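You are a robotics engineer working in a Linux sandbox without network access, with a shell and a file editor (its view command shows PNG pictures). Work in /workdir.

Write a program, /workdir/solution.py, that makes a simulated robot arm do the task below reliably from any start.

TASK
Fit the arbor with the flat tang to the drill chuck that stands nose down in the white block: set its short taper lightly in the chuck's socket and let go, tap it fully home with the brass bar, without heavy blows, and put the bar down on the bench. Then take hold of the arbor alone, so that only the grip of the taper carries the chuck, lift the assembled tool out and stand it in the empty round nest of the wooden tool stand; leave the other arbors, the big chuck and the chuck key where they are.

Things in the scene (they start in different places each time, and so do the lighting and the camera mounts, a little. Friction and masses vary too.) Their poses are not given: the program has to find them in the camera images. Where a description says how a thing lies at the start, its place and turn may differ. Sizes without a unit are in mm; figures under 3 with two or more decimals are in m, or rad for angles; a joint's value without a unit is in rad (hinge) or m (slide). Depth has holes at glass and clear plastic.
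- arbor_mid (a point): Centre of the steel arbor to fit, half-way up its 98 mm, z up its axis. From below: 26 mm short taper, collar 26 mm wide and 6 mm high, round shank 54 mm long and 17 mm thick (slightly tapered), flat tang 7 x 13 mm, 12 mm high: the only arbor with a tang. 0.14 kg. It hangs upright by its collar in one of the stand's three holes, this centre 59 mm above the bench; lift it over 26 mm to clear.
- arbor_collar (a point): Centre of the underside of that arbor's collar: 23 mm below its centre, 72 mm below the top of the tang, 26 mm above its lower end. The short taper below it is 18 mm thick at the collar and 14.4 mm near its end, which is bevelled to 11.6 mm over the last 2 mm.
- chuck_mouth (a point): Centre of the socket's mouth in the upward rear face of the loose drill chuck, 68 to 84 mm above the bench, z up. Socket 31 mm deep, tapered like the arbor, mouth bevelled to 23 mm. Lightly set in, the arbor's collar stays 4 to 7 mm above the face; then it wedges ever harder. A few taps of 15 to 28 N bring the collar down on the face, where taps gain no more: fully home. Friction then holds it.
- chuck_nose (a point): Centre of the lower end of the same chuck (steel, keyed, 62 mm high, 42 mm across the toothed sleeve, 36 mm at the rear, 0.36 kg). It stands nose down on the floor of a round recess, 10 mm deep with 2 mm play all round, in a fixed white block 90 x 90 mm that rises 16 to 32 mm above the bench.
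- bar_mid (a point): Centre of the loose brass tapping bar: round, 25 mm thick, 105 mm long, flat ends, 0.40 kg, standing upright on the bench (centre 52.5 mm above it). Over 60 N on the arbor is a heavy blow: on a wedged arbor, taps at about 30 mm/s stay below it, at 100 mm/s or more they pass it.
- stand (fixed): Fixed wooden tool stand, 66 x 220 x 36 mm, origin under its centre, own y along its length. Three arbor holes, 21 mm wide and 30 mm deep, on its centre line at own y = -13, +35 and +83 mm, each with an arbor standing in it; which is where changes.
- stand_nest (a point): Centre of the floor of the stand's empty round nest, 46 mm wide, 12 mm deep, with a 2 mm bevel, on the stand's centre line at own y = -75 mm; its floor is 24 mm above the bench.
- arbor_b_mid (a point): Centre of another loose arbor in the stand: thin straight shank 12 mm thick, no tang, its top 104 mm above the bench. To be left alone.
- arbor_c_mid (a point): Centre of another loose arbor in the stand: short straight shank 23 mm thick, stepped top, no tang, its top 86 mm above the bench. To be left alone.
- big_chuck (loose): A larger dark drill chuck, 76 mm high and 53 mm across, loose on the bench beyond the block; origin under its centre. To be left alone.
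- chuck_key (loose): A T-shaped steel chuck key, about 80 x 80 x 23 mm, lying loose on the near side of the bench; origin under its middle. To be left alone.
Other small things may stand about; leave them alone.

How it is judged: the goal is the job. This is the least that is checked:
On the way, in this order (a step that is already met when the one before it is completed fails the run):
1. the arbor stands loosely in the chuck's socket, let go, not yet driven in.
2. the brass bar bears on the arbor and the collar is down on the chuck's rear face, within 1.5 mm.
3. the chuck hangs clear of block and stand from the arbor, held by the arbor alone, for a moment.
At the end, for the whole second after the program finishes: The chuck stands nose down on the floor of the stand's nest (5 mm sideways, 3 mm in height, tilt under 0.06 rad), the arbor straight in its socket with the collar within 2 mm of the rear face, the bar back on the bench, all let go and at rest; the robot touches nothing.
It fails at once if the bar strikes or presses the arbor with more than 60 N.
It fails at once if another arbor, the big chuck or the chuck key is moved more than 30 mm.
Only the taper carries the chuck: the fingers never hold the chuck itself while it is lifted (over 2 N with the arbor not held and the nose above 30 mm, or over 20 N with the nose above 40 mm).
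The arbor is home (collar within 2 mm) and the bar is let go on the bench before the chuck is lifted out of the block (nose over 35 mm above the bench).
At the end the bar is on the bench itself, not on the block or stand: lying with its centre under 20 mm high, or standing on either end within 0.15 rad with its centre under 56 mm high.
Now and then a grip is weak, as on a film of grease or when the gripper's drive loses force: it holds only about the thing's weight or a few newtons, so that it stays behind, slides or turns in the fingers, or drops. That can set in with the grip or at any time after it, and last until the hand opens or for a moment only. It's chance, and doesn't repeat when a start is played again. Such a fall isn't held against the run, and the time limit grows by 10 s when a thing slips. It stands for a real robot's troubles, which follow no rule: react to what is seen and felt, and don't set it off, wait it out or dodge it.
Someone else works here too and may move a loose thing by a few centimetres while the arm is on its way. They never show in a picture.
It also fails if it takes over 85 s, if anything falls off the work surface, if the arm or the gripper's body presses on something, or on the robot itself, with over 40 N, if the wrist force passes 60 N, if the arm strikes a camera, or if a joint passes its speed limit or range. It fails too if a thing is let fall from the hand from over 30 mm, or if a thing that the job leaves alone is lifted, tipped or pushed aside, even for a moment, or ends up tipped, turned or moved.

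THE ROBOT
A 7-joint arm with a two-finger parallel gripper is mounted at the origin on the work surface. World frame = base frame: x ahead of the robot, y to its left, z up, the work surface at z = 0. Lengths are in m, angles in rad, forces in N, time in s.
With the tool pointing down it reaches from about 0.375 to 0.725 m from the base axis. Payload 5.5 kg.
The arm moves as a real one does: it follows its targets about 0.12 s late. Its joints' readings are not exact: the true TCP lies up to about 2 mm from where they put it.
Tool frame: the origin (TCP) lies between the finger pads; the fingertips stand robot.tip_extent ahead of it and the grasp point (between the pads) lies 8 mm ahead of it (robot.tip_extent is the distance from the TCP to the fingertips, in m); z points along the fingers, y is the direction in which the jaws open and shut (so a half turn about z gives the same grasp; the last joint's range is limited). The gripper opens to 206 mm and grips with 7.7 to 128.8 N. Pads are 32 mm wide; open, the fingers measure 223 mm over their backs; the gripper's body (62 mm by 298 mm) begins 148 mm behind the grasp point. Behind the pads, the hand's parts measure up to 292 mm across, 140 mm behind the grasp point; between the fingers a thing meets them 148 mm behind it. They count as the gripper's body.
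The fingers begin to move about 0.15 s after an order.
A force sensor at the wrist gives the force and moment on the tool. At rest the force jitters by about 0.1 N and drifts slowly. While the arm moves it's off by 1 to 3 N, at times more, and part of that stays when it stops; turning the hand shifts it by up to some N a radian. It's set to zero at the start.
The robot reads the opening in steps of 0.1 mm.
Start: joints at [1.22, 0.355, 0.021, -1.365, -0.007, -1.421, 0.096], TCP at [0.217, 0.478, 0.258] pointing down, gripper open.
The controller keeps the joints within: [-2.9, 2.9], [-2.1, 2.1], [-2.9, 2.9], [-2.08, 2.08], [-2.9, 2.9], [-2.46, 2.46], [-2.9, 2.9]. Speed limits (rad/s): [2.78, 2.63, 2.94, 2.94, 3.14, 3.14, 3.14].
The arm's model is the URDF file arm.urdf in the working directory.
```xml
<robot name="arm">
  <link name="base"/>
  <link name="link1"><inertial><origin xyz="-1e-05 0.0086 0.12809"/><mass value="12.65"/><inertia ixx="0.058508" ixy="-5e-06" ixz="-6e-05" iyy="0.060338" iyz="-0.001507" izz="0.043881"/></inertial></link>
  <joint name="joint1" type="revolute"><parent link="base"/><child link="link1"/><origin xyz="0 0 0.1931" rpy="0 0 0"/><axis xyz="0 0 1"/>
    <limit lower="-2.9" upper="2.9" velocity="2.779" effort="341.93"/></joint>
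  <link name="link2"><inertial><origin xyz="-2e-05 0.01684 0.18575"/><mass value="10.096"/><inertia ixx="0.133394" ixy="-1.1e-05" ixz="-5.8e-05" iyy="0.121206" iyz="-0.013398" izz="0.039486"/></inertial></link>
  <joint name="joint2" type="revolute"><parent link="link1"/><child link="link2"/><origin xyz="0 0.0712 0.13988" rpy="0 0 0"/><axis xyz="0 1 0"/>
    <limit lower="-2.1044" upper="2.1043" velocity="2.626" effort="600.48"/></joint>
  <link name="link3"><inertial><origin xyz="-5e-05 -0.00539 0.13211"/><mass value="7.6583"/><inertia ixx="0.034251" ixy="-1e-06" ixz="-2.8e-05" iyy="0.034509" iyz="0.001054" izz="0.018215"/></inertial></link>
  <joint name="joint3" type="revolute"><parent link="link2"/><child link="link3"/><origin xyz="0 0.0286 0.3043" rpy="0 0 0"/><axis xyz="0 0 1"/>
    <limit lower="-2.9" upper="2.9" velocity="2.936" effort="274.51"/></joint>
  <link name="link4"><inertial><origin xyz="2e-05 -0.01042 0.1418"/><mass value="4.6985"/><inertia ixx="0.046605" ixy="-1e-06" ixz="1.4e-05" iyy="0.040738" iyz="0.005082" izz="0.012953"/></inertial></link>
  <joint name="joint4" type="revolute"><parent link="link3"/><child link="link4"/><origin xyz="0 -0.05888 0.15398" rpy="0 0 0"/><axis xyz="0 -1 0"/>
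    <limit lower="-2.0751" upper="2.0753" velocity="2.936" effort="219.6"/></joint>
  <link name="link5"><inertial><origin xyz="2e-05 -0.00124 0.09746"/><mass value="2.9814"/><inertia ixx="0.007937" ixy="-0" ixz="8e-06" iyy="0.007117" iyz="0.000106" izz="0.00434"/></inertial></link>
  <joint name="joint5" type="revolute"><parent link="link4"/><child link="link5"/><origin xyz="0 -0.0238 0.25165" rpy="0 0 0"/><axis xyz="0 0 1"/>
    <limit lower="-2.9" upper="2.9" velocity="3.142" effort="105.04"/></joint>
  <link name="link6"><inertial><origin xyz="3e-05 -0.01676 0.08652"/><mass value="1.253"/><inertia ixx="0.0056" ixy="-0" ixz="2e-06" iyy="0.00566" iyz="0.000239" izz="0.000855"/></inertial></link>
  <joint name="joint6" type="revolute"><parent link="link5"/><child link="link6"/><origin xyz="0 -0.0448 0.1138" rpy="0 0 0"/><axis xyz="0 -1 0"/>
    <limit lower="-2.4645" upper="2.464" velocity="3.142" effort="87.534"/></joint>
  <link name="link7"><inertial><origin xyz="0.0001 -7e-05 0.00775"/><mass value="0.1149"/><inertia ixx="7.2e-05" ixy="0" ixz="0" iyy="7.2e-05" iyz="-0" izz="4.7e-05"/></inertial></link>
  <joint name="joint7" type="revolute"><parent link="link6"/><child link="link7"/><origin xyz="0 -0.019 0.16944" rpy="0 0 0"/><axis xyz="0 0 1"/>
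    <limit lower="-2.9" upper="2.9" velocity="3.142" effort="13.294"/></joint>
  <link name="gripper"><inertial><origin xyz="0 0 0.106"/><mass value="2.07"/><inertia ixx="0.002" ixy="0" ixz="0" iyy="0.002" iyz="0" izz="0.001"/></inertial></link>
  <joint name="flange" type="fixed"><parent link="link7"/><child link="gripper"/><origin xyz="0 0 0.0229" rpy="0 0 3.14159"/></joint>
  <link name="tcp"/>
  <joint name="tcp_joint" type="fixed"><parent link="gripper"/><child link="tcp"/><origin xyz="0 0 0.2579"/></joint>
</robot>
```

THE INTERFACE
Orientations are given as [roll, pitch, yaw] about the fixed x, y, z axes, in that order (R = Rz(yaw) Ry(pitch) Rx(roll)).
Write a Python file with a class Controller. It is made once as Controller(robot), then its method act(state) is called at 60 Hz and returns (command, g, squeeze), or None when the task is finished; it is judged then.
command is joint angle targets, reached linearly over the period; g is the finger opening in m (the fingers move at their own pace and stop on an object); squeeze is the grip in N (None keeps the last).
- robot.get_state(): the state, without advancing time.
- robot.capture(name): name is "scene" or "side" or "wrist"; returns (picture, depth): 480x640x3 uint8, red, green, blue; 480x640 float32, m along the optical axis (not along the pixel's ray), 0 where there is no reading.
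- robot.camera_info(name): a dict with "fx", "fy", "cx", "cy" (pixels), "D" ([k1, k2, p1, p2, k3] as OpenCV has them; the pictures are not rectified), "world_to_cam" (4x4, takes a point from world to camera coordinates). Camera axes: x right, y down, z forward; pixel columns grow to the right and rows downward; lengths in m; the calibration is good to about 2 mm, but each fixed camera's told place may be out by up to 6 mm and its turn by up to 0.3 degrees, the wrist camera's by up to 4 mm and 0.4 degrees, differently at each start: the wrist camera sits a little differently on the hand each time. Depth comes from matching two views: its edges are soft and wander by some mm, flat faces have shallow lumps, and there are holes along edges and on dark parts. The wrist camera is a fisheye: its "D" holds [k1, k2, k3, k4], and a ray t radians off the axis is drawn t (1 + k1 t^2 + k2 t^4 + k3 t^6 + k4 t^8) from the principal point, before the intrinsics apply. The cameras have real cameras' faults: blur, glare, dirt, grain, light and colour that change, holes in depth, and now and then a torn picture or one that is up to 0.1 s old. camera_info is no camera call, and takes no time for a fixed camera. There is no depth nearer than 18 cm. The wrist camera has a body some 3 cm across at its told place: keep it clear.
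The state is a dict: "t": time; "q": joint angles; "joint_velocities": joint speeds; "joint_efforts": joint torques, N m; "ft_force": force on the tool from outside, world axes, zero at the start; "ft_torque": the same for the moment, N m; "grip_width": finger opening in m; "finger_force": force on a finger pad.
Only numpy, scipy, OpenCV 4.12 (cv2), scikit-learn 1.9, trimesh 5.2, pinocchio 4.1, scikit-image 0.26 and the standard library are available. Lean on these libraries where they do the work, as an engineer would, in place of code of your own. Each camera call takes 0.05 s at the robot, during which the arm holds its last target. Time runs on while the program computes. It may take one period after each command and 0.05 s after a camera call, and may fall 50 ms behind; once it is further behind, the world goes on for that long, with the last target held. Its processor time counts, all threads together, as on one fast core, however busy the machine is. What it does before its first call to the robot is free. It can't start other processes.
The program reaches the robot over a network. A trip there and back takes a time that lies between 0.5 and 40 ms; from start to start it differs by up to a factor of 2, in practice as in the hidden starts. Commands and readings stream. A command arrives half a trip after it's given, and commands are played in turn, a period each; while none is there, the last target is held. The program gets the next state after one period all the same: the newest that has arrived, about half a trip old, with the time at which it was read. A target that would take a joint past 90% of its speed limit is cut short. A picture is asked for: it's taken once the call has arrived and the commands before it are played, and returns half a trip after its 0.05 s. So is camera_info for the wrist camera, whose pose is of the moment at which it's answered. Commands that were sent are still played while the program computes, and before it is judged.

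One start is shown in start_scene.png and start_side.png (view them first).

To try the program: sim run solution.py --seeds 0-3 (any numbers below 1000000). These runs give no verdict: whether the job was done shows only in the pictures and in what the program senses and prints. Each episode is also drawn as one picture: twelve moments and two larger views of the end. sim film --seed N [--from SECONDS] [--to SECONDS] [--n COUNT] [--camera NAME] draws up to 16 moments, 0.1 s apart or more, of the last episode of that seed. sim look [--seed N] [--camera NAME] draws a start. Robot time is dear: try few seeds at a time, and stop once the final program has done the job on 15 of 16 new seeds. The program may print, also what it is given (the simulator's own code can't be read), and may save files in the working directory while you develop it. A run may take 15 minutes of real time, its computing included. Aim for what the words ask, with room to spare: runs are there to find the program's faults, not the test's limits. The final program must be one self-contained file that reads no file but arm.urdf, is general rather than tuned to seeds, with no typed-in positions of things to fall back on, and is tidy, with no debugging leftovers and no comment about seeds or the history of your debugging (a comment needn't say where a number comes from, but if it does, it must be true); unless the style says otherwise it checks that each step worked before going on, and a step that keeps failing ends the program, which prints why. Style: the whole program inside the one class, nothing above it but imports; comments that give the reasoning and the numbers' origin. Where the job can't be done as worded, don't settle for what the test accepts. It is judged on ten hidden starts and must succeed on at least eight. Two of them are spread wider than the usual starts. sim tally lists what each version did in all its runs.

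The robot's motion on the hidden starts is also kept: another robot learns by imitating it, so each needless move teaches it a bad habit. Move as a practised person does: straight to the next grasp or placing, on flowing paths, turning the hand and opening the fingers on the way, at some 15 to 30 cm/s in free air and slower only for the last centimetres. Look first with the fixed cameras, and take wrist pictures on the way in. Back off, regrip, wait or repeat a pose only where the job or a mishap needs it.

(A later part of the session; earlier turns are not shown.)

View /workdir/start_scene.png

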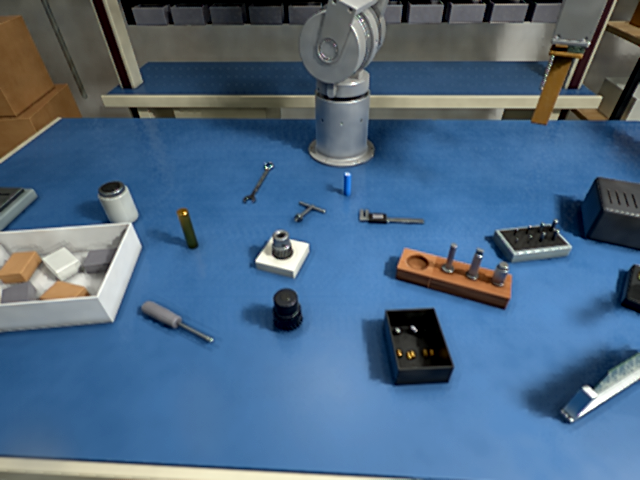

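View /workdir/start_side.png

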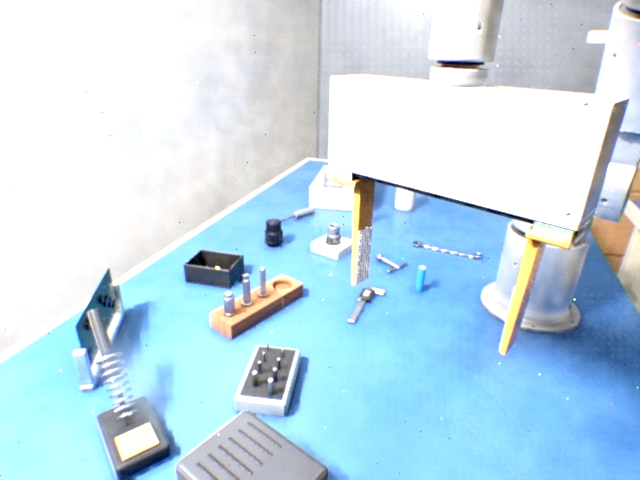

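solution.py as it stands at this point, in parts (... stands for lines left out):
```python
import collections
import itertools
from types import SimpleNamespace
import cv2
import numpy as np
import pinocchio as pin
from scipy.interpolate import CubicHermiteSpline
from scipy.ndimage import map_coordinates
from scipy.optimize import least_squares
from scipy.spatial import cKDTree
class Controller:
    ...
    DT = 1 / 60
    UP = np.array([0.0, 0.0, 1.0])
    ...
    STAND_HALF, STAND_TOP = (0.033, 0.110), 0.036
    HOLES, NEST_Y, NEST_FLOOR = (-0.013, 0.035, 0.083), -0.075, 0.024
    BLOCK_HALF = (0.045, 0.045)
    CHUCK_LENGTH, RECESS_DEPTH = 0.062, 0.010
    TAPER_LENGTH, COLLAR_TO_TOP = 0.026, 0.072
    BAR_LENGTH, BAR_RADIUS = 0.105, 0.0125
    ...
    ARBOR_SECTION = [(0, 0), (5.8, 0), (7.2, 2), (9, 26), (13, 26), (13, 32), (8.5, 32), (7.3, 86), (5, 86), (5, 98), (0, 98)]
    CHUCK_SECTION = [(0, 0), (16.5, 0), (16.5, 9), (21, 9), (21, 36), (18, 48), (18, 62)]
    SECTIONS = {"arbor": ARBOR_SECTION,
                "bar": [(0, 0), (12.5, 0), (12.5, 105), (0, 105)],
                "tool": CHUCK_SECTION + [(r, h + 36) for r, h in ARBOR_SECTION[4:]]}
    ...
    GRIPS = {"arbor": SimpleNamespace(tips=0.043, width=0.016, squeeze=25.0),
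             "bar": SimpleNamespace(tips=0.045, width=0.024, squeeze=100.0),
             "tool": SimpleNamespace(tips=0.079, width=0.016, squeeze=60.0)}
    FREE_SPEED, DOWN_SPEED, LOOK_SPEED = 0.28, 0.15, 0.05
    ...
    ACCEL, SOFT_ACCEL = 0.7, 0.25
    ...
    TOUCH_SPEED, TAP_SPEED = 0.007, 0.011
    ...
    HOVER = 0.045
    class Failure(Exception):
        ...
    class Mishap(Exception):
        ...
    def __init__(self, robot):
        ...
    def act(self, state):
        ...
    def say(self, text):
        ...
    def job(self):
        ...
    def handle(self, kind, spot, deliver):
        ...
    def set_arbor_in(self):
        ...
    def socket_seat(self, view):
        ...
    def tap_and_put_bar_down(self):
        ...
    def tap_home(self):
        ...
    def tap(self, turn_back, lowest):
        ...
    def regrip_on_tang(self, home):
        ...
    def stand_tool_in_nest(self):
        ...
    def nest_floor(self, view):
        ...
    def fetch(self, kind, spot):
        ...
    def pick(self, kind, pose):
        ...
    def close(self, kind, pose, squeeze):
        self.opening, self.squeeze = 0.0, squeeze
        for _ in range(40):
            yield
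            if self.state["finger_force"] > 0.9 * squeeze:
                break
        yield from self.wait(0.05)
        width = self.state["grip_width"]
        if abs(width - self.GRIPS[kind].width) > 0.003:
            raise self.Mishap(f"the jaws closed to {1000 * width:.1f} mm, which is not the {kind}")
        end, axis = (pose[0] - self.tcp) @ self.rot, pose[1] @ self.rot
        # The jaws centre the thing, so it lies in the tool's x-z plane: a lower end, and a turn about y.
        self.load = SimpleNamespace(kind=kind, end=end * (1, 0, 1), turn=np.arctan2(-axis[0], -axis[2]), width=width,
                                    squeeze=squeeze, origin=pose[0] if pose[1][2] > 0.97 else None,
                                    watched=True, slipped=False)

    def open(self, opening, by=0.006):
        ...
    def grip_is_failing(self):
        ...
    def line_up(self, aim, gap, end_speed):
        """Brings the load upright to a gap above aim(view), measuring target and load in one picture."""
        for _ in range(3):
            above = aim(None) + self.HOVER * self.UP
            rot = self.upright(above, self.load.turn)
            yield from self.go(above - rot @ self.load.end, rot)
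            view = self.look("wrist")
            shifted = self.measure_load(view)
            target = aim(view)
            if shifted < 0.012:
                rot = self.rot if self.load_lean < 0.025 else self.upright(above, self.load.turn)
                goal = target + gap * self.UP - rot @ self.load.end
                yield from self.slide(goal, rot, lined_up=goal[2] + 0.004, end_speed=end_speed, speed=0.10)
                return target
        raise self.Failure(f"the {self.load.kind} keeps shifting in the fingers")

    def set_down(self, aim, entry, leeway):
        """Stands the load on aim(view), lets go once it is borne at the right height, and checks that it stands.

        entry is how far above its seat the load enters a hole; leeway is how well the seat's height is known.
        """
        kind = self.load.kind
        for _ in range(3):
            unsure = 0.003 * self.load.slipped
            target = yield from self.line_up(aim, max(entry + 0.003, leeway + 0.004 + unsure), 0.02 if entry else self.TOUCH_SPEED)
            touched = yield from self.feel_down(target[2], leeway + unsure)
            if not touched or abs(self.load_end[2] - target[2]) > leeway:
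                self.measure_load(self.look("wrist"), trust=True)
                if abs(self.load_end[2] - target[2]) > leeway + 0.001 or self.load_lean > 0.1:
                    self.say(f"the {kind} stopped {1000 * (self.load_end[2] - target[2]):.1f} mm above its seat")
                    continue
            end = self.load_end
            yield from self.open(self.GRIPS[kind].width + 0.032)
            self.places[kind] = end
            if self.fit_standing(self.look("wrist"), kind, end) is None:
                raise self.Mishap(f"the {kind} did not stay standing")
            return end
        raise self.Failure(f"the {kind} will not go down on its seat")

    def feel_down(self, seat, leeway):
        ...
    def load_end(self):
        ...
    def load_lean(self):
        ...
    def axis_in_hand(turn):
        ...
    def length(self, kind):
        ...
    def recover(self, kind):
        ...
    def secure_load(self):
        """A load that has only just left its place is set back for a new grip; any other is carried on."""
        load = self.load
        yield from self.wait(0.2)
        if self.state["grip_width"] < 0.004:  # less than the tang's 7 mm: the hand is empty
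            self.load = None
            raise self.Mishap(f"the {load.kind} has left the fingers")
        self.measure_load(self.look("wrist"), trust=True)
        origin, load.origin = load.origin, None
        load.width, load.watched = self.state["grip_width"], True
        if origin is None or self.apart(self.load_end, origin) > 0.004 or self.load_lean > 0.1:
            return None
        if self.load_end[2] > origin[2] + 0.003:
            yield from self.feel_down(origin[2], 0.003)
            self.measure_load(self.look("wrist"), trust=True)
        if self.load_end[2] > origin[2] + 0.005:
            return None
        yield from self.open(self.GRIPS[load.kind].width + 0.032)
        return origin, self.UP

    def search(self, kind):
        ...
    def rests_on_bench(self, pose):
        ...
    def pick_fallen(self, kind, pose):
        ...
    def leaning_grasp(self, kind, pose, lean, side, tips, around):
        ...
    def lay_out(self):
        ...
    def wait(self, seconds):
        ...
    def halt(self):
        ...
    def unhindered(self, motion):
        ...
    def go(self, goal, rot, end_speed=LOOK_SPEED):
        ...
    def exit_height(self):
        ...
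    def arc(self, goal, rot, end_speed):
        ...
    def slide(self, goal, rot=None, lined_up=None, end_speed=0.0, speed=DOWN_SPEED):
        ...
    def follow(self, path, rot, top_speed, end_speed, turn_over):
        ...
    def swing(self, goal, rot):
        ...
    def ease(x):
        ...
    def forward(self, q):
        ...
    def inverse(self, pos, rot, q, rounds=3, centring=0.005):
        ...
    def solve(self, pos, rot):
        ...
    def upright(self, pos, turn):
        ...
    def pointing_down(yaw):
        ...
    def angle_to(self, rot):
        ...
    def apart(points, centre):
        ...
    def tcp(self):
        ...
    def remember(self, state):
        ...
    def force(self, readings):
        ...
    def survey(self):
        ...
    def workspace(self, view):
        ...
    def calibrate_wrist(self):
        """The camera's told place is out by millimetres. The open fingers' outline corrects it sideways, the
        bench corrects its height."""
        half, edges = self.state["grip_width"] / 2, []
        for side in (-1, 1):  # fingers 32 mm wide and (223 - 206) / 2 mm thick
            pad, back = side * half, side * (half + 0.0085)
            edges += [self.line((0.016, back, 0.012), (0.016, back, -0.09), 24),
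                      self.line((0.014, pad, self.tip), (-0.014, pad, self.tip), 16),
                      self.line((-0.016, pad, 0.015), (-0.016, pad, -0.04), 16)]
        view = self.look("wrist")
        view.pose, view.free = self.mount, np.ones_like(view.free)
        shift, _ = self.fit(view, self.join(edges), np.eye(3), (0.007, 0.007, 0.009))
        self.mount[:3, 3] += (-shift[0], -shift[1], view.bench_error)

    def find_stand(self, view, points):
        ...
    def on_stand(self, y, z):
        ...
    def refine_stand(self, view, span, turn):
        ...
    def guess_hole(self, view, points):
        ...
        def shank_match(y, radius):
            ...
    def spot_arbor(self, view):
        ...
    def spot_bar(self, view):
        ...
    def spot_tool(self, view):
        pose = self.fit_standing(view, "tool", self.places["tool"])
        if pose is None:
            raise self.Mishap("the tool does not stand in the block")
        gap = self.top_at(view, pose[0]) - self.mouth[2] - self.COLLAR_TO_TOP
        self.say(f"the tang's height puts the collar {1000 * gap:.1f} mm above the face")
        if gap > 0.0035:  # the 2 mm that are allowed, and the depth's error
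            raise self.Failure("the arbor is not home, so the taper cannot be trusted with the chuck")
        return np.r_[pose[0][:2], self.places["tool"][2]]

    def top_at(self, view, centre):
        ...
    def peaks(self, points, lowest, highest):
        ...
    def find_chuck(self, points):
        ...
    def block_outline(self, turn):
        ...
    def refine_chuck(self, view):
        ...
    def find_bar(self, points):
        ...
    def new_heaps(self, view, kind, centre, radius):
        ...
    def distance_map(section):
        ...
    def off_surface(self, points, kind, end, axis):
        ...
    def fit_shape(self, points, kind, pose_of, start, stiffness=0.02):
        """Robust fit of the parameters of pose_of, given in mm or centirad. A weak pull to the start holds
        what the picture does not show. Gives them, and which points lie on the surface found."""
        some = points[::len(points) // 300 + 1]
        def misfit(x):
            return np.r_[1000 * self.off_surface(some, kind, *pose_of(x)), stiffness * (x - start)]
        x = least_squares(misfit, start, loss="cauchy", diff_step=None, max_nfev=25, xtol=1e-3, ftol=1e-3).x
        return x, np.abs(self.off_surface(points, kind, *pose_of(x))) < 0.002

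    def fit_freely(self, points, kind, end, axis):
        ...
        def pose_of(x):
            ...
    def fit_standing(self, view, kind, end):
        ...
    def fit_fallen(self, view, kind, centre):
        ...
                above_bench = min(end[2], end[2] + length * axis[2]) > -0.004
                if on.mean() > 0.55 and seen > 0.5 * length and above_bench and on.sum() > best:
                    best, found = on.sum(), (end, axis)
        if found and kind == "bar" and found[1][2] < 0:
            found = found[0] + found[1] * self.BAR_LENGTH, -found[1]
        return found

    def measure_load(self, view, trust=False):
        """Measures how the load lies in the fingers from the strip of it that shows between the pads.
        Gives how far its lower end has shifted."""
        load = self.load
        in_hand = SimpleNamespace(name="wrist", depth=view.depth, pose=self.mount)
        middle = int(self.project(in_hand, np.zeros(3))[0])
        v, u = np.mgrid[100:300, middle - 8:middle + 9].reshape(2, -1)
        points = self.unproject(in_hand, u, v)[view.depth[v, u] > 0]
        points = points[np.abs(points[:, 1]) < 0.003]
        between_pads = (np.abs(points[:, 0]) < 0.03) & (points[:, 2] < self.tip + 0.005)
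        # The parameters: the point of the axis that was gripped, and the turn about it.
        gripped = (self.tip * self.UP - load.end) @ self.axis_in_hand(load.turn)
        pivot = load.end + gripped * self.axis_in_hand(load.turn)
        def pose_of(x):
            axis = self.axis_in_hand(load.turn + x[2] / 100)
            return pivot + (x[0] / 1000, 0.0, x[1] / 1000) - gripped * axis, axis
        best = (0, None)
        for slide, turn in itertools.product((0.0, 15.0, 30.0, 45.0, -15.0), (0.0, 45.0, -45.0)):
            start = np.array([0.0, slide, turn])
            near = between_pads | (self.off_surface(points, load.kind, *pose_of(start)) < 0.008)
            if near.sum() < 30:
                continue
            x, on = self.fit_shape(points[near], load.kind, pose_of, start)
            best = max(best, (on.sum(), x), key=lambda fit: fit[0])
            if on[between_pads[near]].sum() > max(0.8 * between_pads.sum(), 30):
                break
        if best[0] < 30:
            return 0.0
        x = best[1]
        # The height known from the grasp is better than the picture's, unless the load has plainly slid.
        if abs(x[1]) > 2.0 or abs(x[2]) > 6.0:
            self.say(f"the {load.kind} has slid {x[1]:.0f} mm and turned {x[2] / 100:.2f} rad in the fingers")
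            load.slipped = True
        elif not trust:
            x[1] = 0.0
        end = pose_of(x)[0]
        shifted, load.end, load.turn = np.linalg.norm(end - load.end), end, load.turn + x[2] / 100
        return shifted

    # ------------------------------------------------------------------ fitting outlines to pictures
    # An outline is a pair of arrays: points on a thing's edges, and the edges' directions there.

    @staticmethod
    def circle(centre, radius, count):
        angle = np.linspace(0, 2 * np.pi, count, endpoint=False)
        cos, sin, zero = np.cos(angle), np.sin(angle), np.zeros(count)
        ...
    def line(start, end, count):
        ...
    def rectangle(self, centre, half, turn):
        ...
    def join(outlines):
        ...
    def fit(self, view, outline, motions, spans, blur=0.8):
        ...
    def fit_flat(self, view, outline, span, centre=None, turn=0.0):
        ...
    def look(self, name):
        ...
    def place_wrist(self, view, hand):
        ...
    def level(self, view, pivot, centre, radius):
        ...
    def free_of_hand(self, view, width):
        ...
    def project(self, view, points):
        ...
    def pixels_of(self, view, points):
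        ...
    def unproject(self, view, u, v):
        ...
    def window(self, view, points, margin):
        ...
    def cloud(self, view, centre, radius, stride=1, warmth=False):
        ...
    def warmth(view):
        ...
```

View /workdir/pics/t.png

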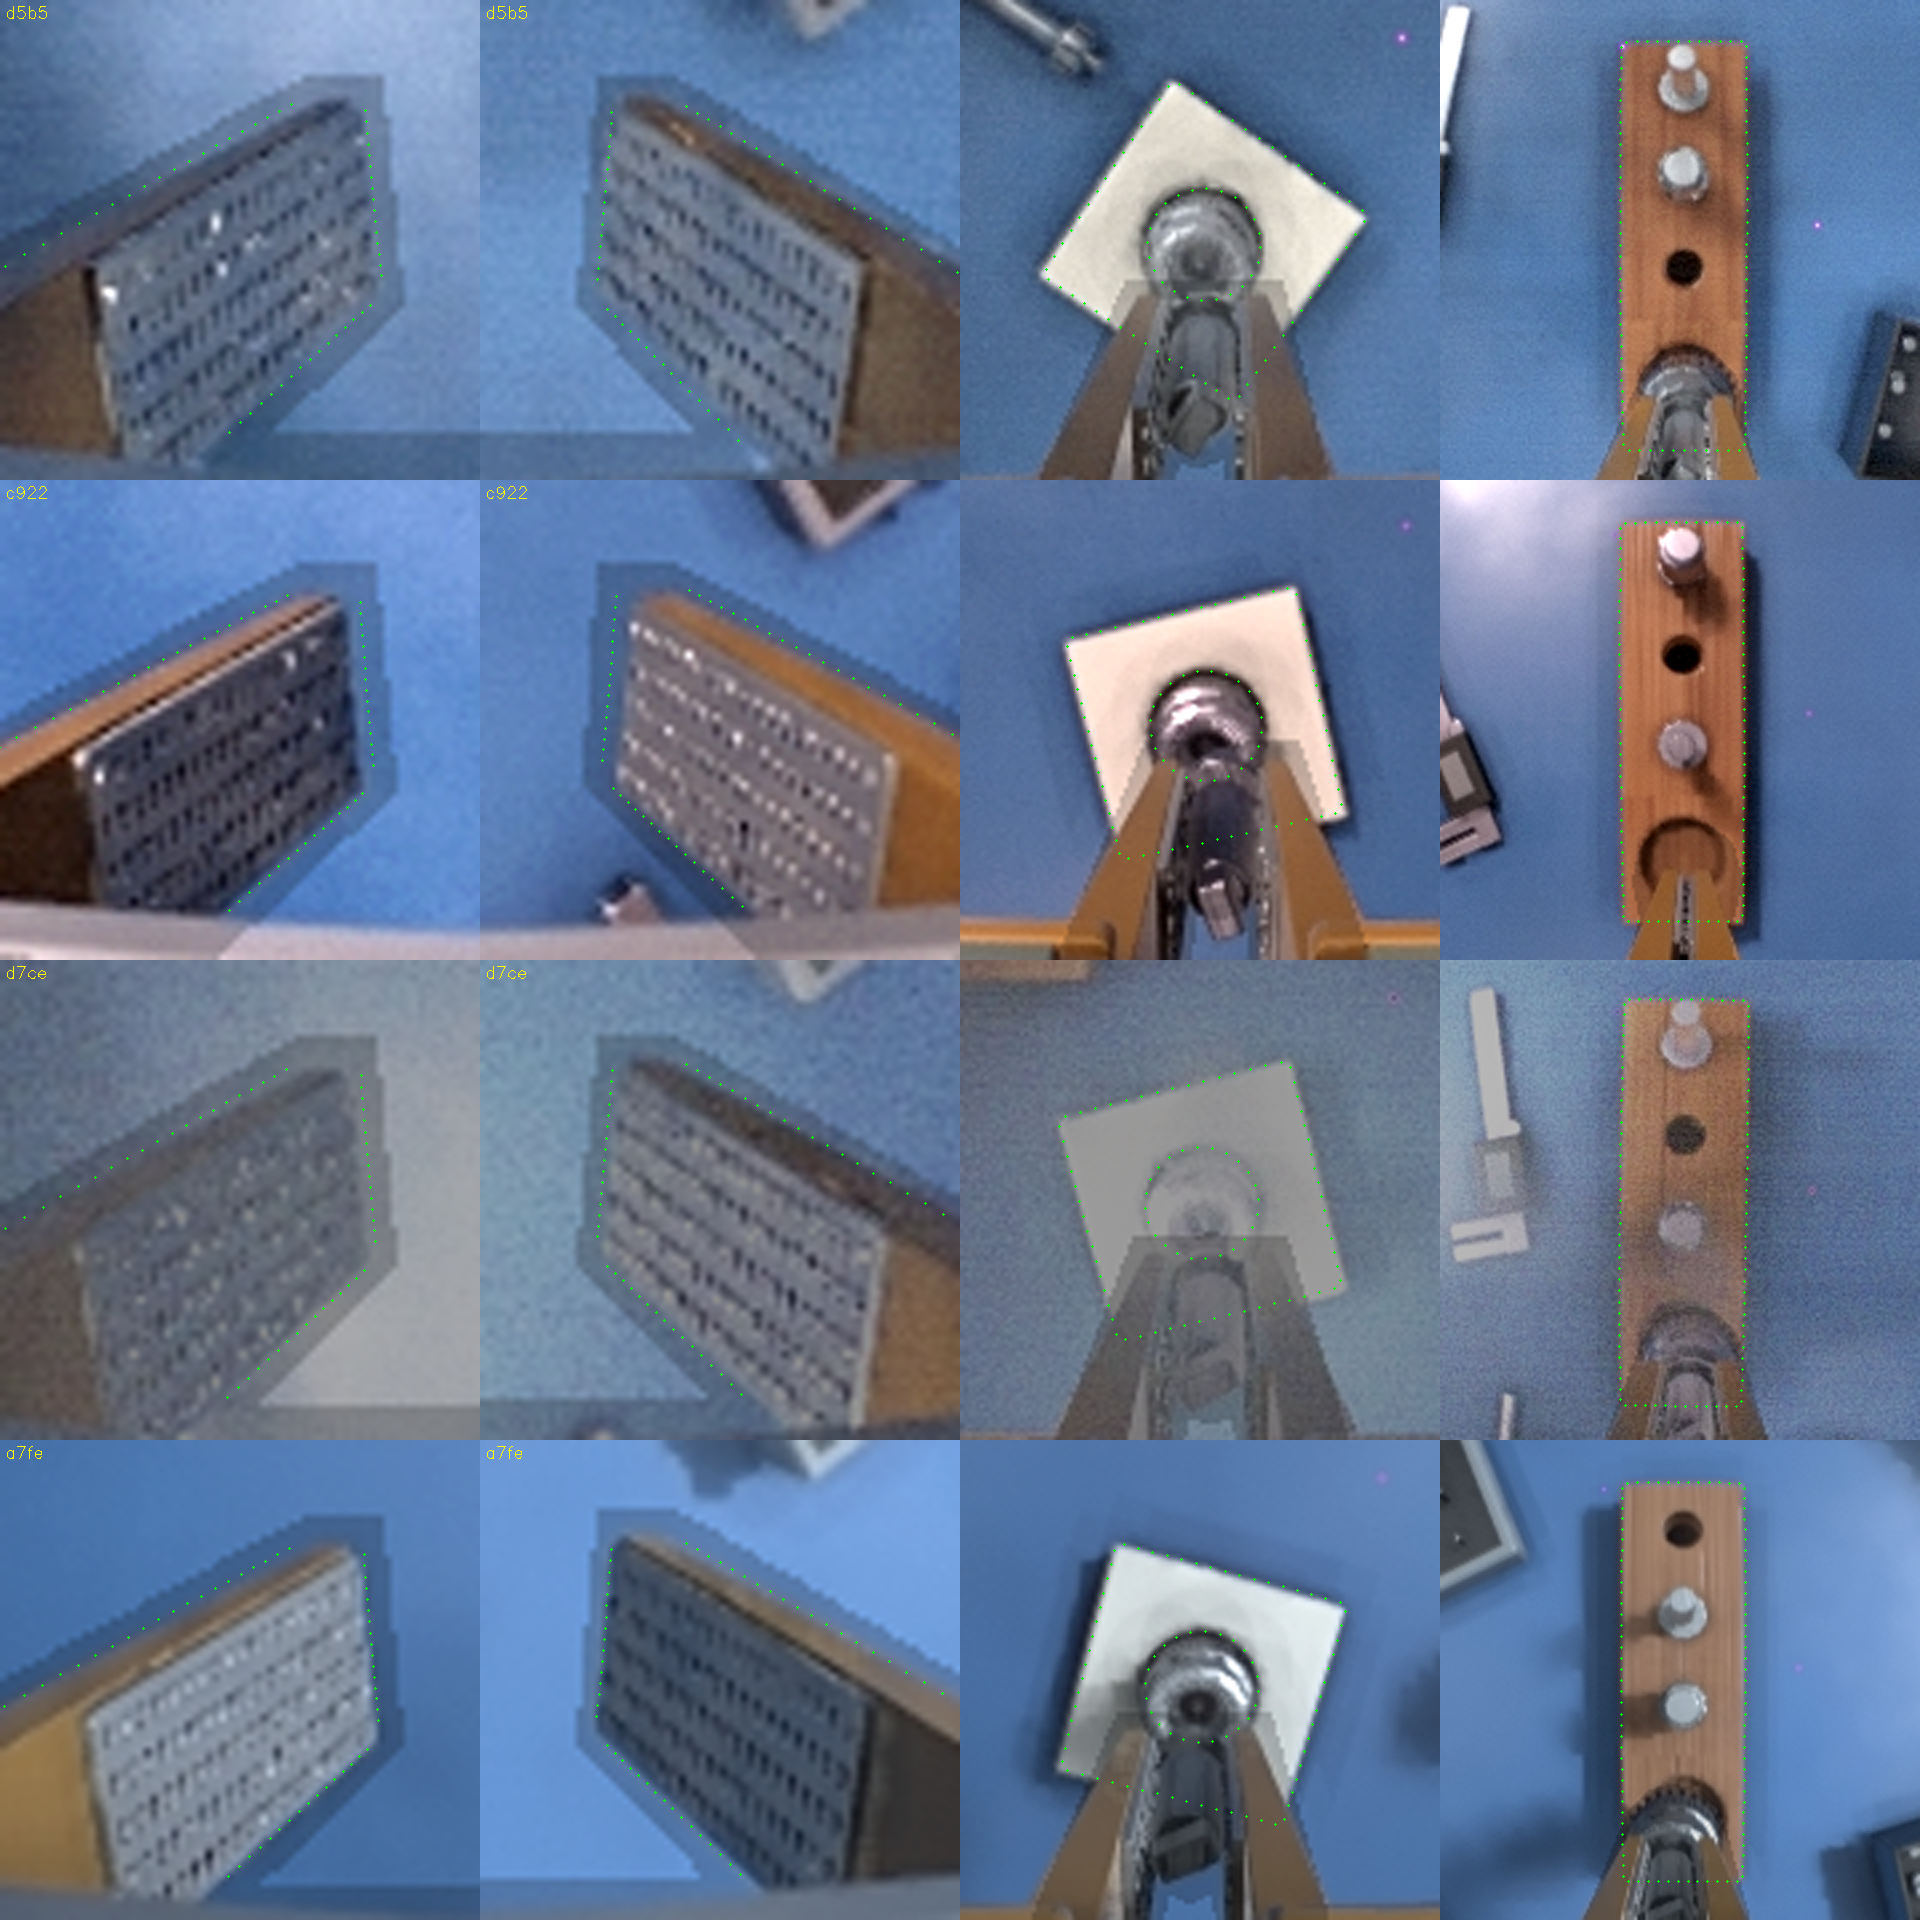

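```bash
cd /workdir; python3 - <<'E'
s=open('solution.py').read()
def rep(a,b):
    global s
    assert s.count(a)==1,(s.count(a),a); s=s.replace(a,b)
rep('''        yield from self.wait(0.05)
        width = self.state["grip_width"]
''','''        view = self.look("wrist")
        width = self.state["grip_width"]
''')
rep('''                                    watched=True, slipped=False)
''','''                                    watched=True, slipped=False, depth_error=0.0)
        # Depth is out by up to 1 %, or 3 mm at the fingers. Nothing has slid yet, so that error shows now.
        seen = self.fit_load(view)
        if seen is not None:
            self.load.depth_error = np.clip(seen[1], -3.0, 3.0)
''')
a=s.index("    def measure_load("); b=s.index("    # ------------------------------------------------------------------ fitting outlines")
s=s[:a]+'''    def shifted_load(self, shift):
        """The load's pose in the tool frame after a shift (x and z in mm, turn in centirad) at the fingertips."""
        axis = self.axis_in_hand(self.load.turn)
        gripped = (self.tip * self.UP - self.load.end) @ axis
        turned = self.axis_in_hand(self.load.turn + shift[2] / 100)
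        return self.load.end + gripped * (axis - turned) + (shift[0] / 1000, 0.0, shift[1] / 1000), turned

    def fit_load(self, view):
        """The load's shift in the fingers, from the depth of the strip that shows between the pads, or None."""
        kind, in_hand = self.load.kind, SimpleNamespace(name="wrist", depth=view.depth, pose=self.mount)
        middle = int(self.project(in_hand, np.zeros(3))[0])
        v, u = np.mgrid[100:300, middle - 8:middle + 9].reshape(2, -1)
        points = self.unproject(in_hand, u, v)[view.depth[v, u] > 0]
        points = points[np.abs(points[:, 1]) < 0.003]
        between_pads = (np.abs(points[:, 0]) < 0.03) & (points[:, 2] < self.tip + 0.005)
        best, shift = 30, None
        for slide, turn in itertools.product((0.0, 15.0, 30.0, 45.0, -15.0), (0.0, 45.0, -45.0)):
            start = np.array([0.0, slide, turn])
            near = between_pads | (self.off_surface(points, kind, *self.shifted_load(start)) < 0.008)
            if near.sum() > best:
                x, on = self.fit_shape(points[near], kind, self.shifted_load, start)
                if on.sum() > best:
                    best, shift = on.sum(), x
                if on[between_pads[near]].sum() > max(0.8 * between_pads.sum(), 30):
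                    break
        return shift

    def measure_load(self, view):
        """Brings the load's pose in the fingers up to date. Gives how far its lower end has moved."""
        load, shift = self.load, self.fit_load(view)
        if shift is None:
            return 0.0
        shift[1] -= load.depth_error
        if abs(shift[0]) > 2.5 or abs(shift[1]) > 1.5 or abs(shift[2]) > 4.0:
            self.say(f"the {load.kind} has slid {shift[1]:.0f} mm and turned {shift[2] / 100:.2f} rad in the fingers")
            load.slipped = True
        elif not load.slipped:  # within the picture's scatter, the pose known from the grasp counts for more
            shift *= (0.3, 0.0, 0.3)
        before, load.end = load.end, self.shifted_load(shift)[0]
        load.turn += shift[2] / 100
        return np.linalg.norm(load.end - before)

'''+s[b:]
s=s.replace(', trust=True)',')')
rep('return np.r_[pose[0][:2], self.places["tool"][2]]','return (pose[0] + self.places["tool"]) / 2  # sight and the place where the arbor went in are about equally good')
rep("diff_step=None, ","")
open('solution.py','w').write(s)
E
cat > dev/wrap.py <<'E'


import pickle, time, os
np.set_printoptions(precision=4, suppress=True, linewidth=200, legacy='1.25')
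_Base = Controller
class _Robot:
    def __init__(s, r, o): s.r=r; s.o=o; s.tip_extent=r.tip_extent; s.get_state=r.get_state; s.camera_info=r.camera_info
    def capture(s, n):
        s.last=s.r.capture(n); return s.last
class Controller(_Base):
    def __init__(s, robot):
        s.buf=[]
        super().__init__(_Robot(robot,s))
        s.id=os.urandom(2).hex(); print('log',s.id)
        s.f=open(f'data/r_{int(time.time())%100000}_{s.id}.pkl','wb',buffering=0)
        pickle.dump(dict(st=[],pics=[],notes=[],st0=s.state,info=s.cameras),s.f)
        s.setup()
    def setup(s): pass
    def inject(s,r): return r
    def put(s,k,x): s.f.write(pickle.dumps((k,[x])))
    def say(s,t):
        super().say(t); s.put('notes',(s.state['t'],(str(t),)))
    def look(s,n):
        v=super().look(n)
        s.put('pics',dict(n=n,im=v.picture,de=v.depth,b=s.state,free=v.free,mount=s.mount.copy(),pose=v.pose.copy(),load=s.load and SimpleNamespace(**vars(s.load)),places=dict(s.places)))
        return v
    def tap(s,*a):
        r=yield from super().tap(*a)
        s.put('notes',(s.state['t'],('tap',)))
        if r: print(f"   tap {a[0]:.0f}->{r.peak:.0f}N {1000*(r.level-s.mouth[2]-0.072):.2f}",end=';')
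        return r
    def feel_down(s,seat,lee):
        r=yield from super().feel_down(seat,lee)
        print(f"   felt {r} {1000*(s.load_end[2]-seat):.1f}mm F{s.force(2).round(1)}"); return r
    def act(s,st):
        try: r=super().act(st)
        except Exception:
            import traceback; print(traceback.format_exc()); r=None
        s.put('st',dict(st,cmd=s.pos.copy(),p=s.forward(st['q'])[:3,3],g=s.opening,qc=s.q.copy(),kind=s.load and s.load.kind))
        return r and s.inject(r)
E
cat solution.py dev/wrap.py > dev/run.py; sim run dev/run.py --seeds 4-7
```

```text
seed 4: ran (35.99 s, 0.21 s of it while the program computed)
  peaks (forces smoothed over 0.04 s; joint_speed as a share of its limit): {'wrist_N': 55.07, 'joint_speed': 0.3}
  printed:
    log bab9
       felt True 2.0mm F[ 2.  -0.3  1.2]
      9.6 s  arbor set in, collar 7.5 mm above the face
     14.6 s  the bar has slid -0 mm and turned -0.01 rad in the fingers
       tap 13->16N 4.16;   tap 19->21N 3.35;   tap 24->27N 2.58;   tap 30->33N 1.96;   tap 36->39N 1.32;   tap 40->42N 0.91;   tap 40->48N 0.76; 22.7 s  taps of [16, 21, 27, 33, 39, 42, 48] N; the last gained 0.15 mm: home
       felt True 0.3mm F[-0.4  1.3  4.1]
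     26.6 s  bar stands on the bench
     28.2 s  the tang's height puts the collar 1.1 mm above the face
       felt True -0.1mm F[ 0.3  0.  -2.4]
     34.7 s  tool stands in the nest, 0.6 mm off centre
     34.7 s  done
seed 5: ran (35.55 s, 0.2 s of it while the program computed)
  peaks (forces smoothed over 0.04 s; joint_speed as a share of its limit): {'wrist_N': 43.25, 'joint_speed': 0.27}
  printed:
    log 7478
       felt True 0.9mm F[ 1.1 -1.   1.1]
      8.9 s  arbor set in, collar 6.4 mm above the face
     14.4 s  the bar has slid -0 mm and turned -0.00 rad in the fingers
       tap 13->17N 3.22;   tap 20->22N 2.50;   tap 25->28N 1.58;   tap 31->34N 0.96;   tap 37->45N 0.19;   tap 40->49N 0.15; 21.7 s  taps of [17, 22, 28, 34, 45, 49] N; the last gained 0.03 mm: home
       felt True -0.0mm F[-0.5  0.4  0.5]
     25.9 s  bar stands on the bench
     27.8 s  the tang's height puts the collar 2.0 mm above the face
       felt True 0.3mm F[ 0.1 -0.3 -2.7]
     34.2 s  tool stands in the nest, 0.5 mm off centre
     34.2 s  done
seed 6: ran (2.26 s, 0.53 s of it while the program computed)
  peaks (forces smoothed over 0.04 s; joint_speed as a share of its limit): {'wrist_N': 0.09, 'joint_speed': 0.0}
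  printed:
    log a373
      0.8 s  stopped: cannot see the bar
seed 7: ran (35.08 s, 0.2 s of it while the program computed)
  peaks (forces smoothed over 0.04 s; joint_speed as a share of its limit): {'wrist_N': 42.89, 'joint_speed': 0.25}
  printed:
    log 1b3f
       felt True 0.8mm F[-1.4 -0.9  1.4]
      9.3 s  arbor set in, collar 6.3 mm above the face
       tap 13->16N 3.25;   tap 19->21N 2.45;   tap 24->28N 1.73;   tap 31->33N 1.03;   tap 36->39N 0.36;   tap 40->49N 0.18; 21.7 s  taps of [16, 21, 28, 33, 39, 49] N; the last gained 0.18 mm: home
       felt True 0.1mm F[-0.5  0.2  0.1]
     25.4 s  bar stands on the bench
     27.2 s  the tang's height puts the collar 0.0 mm above the face
       felt True 0.2mm F[-0.5  0.8 -0.1]
     33.8 s  tool stands in the nest, 1.2 mm off centre
     33.8 s  done
seed 4 drawn, picture: /workdir/pics/film_13_4.png
seed 5 drawn, picture: /workdir/pics/film_13_5.png
seed 7 drawn, picture: /workdir/pics/film_13_7.png
4 run
```

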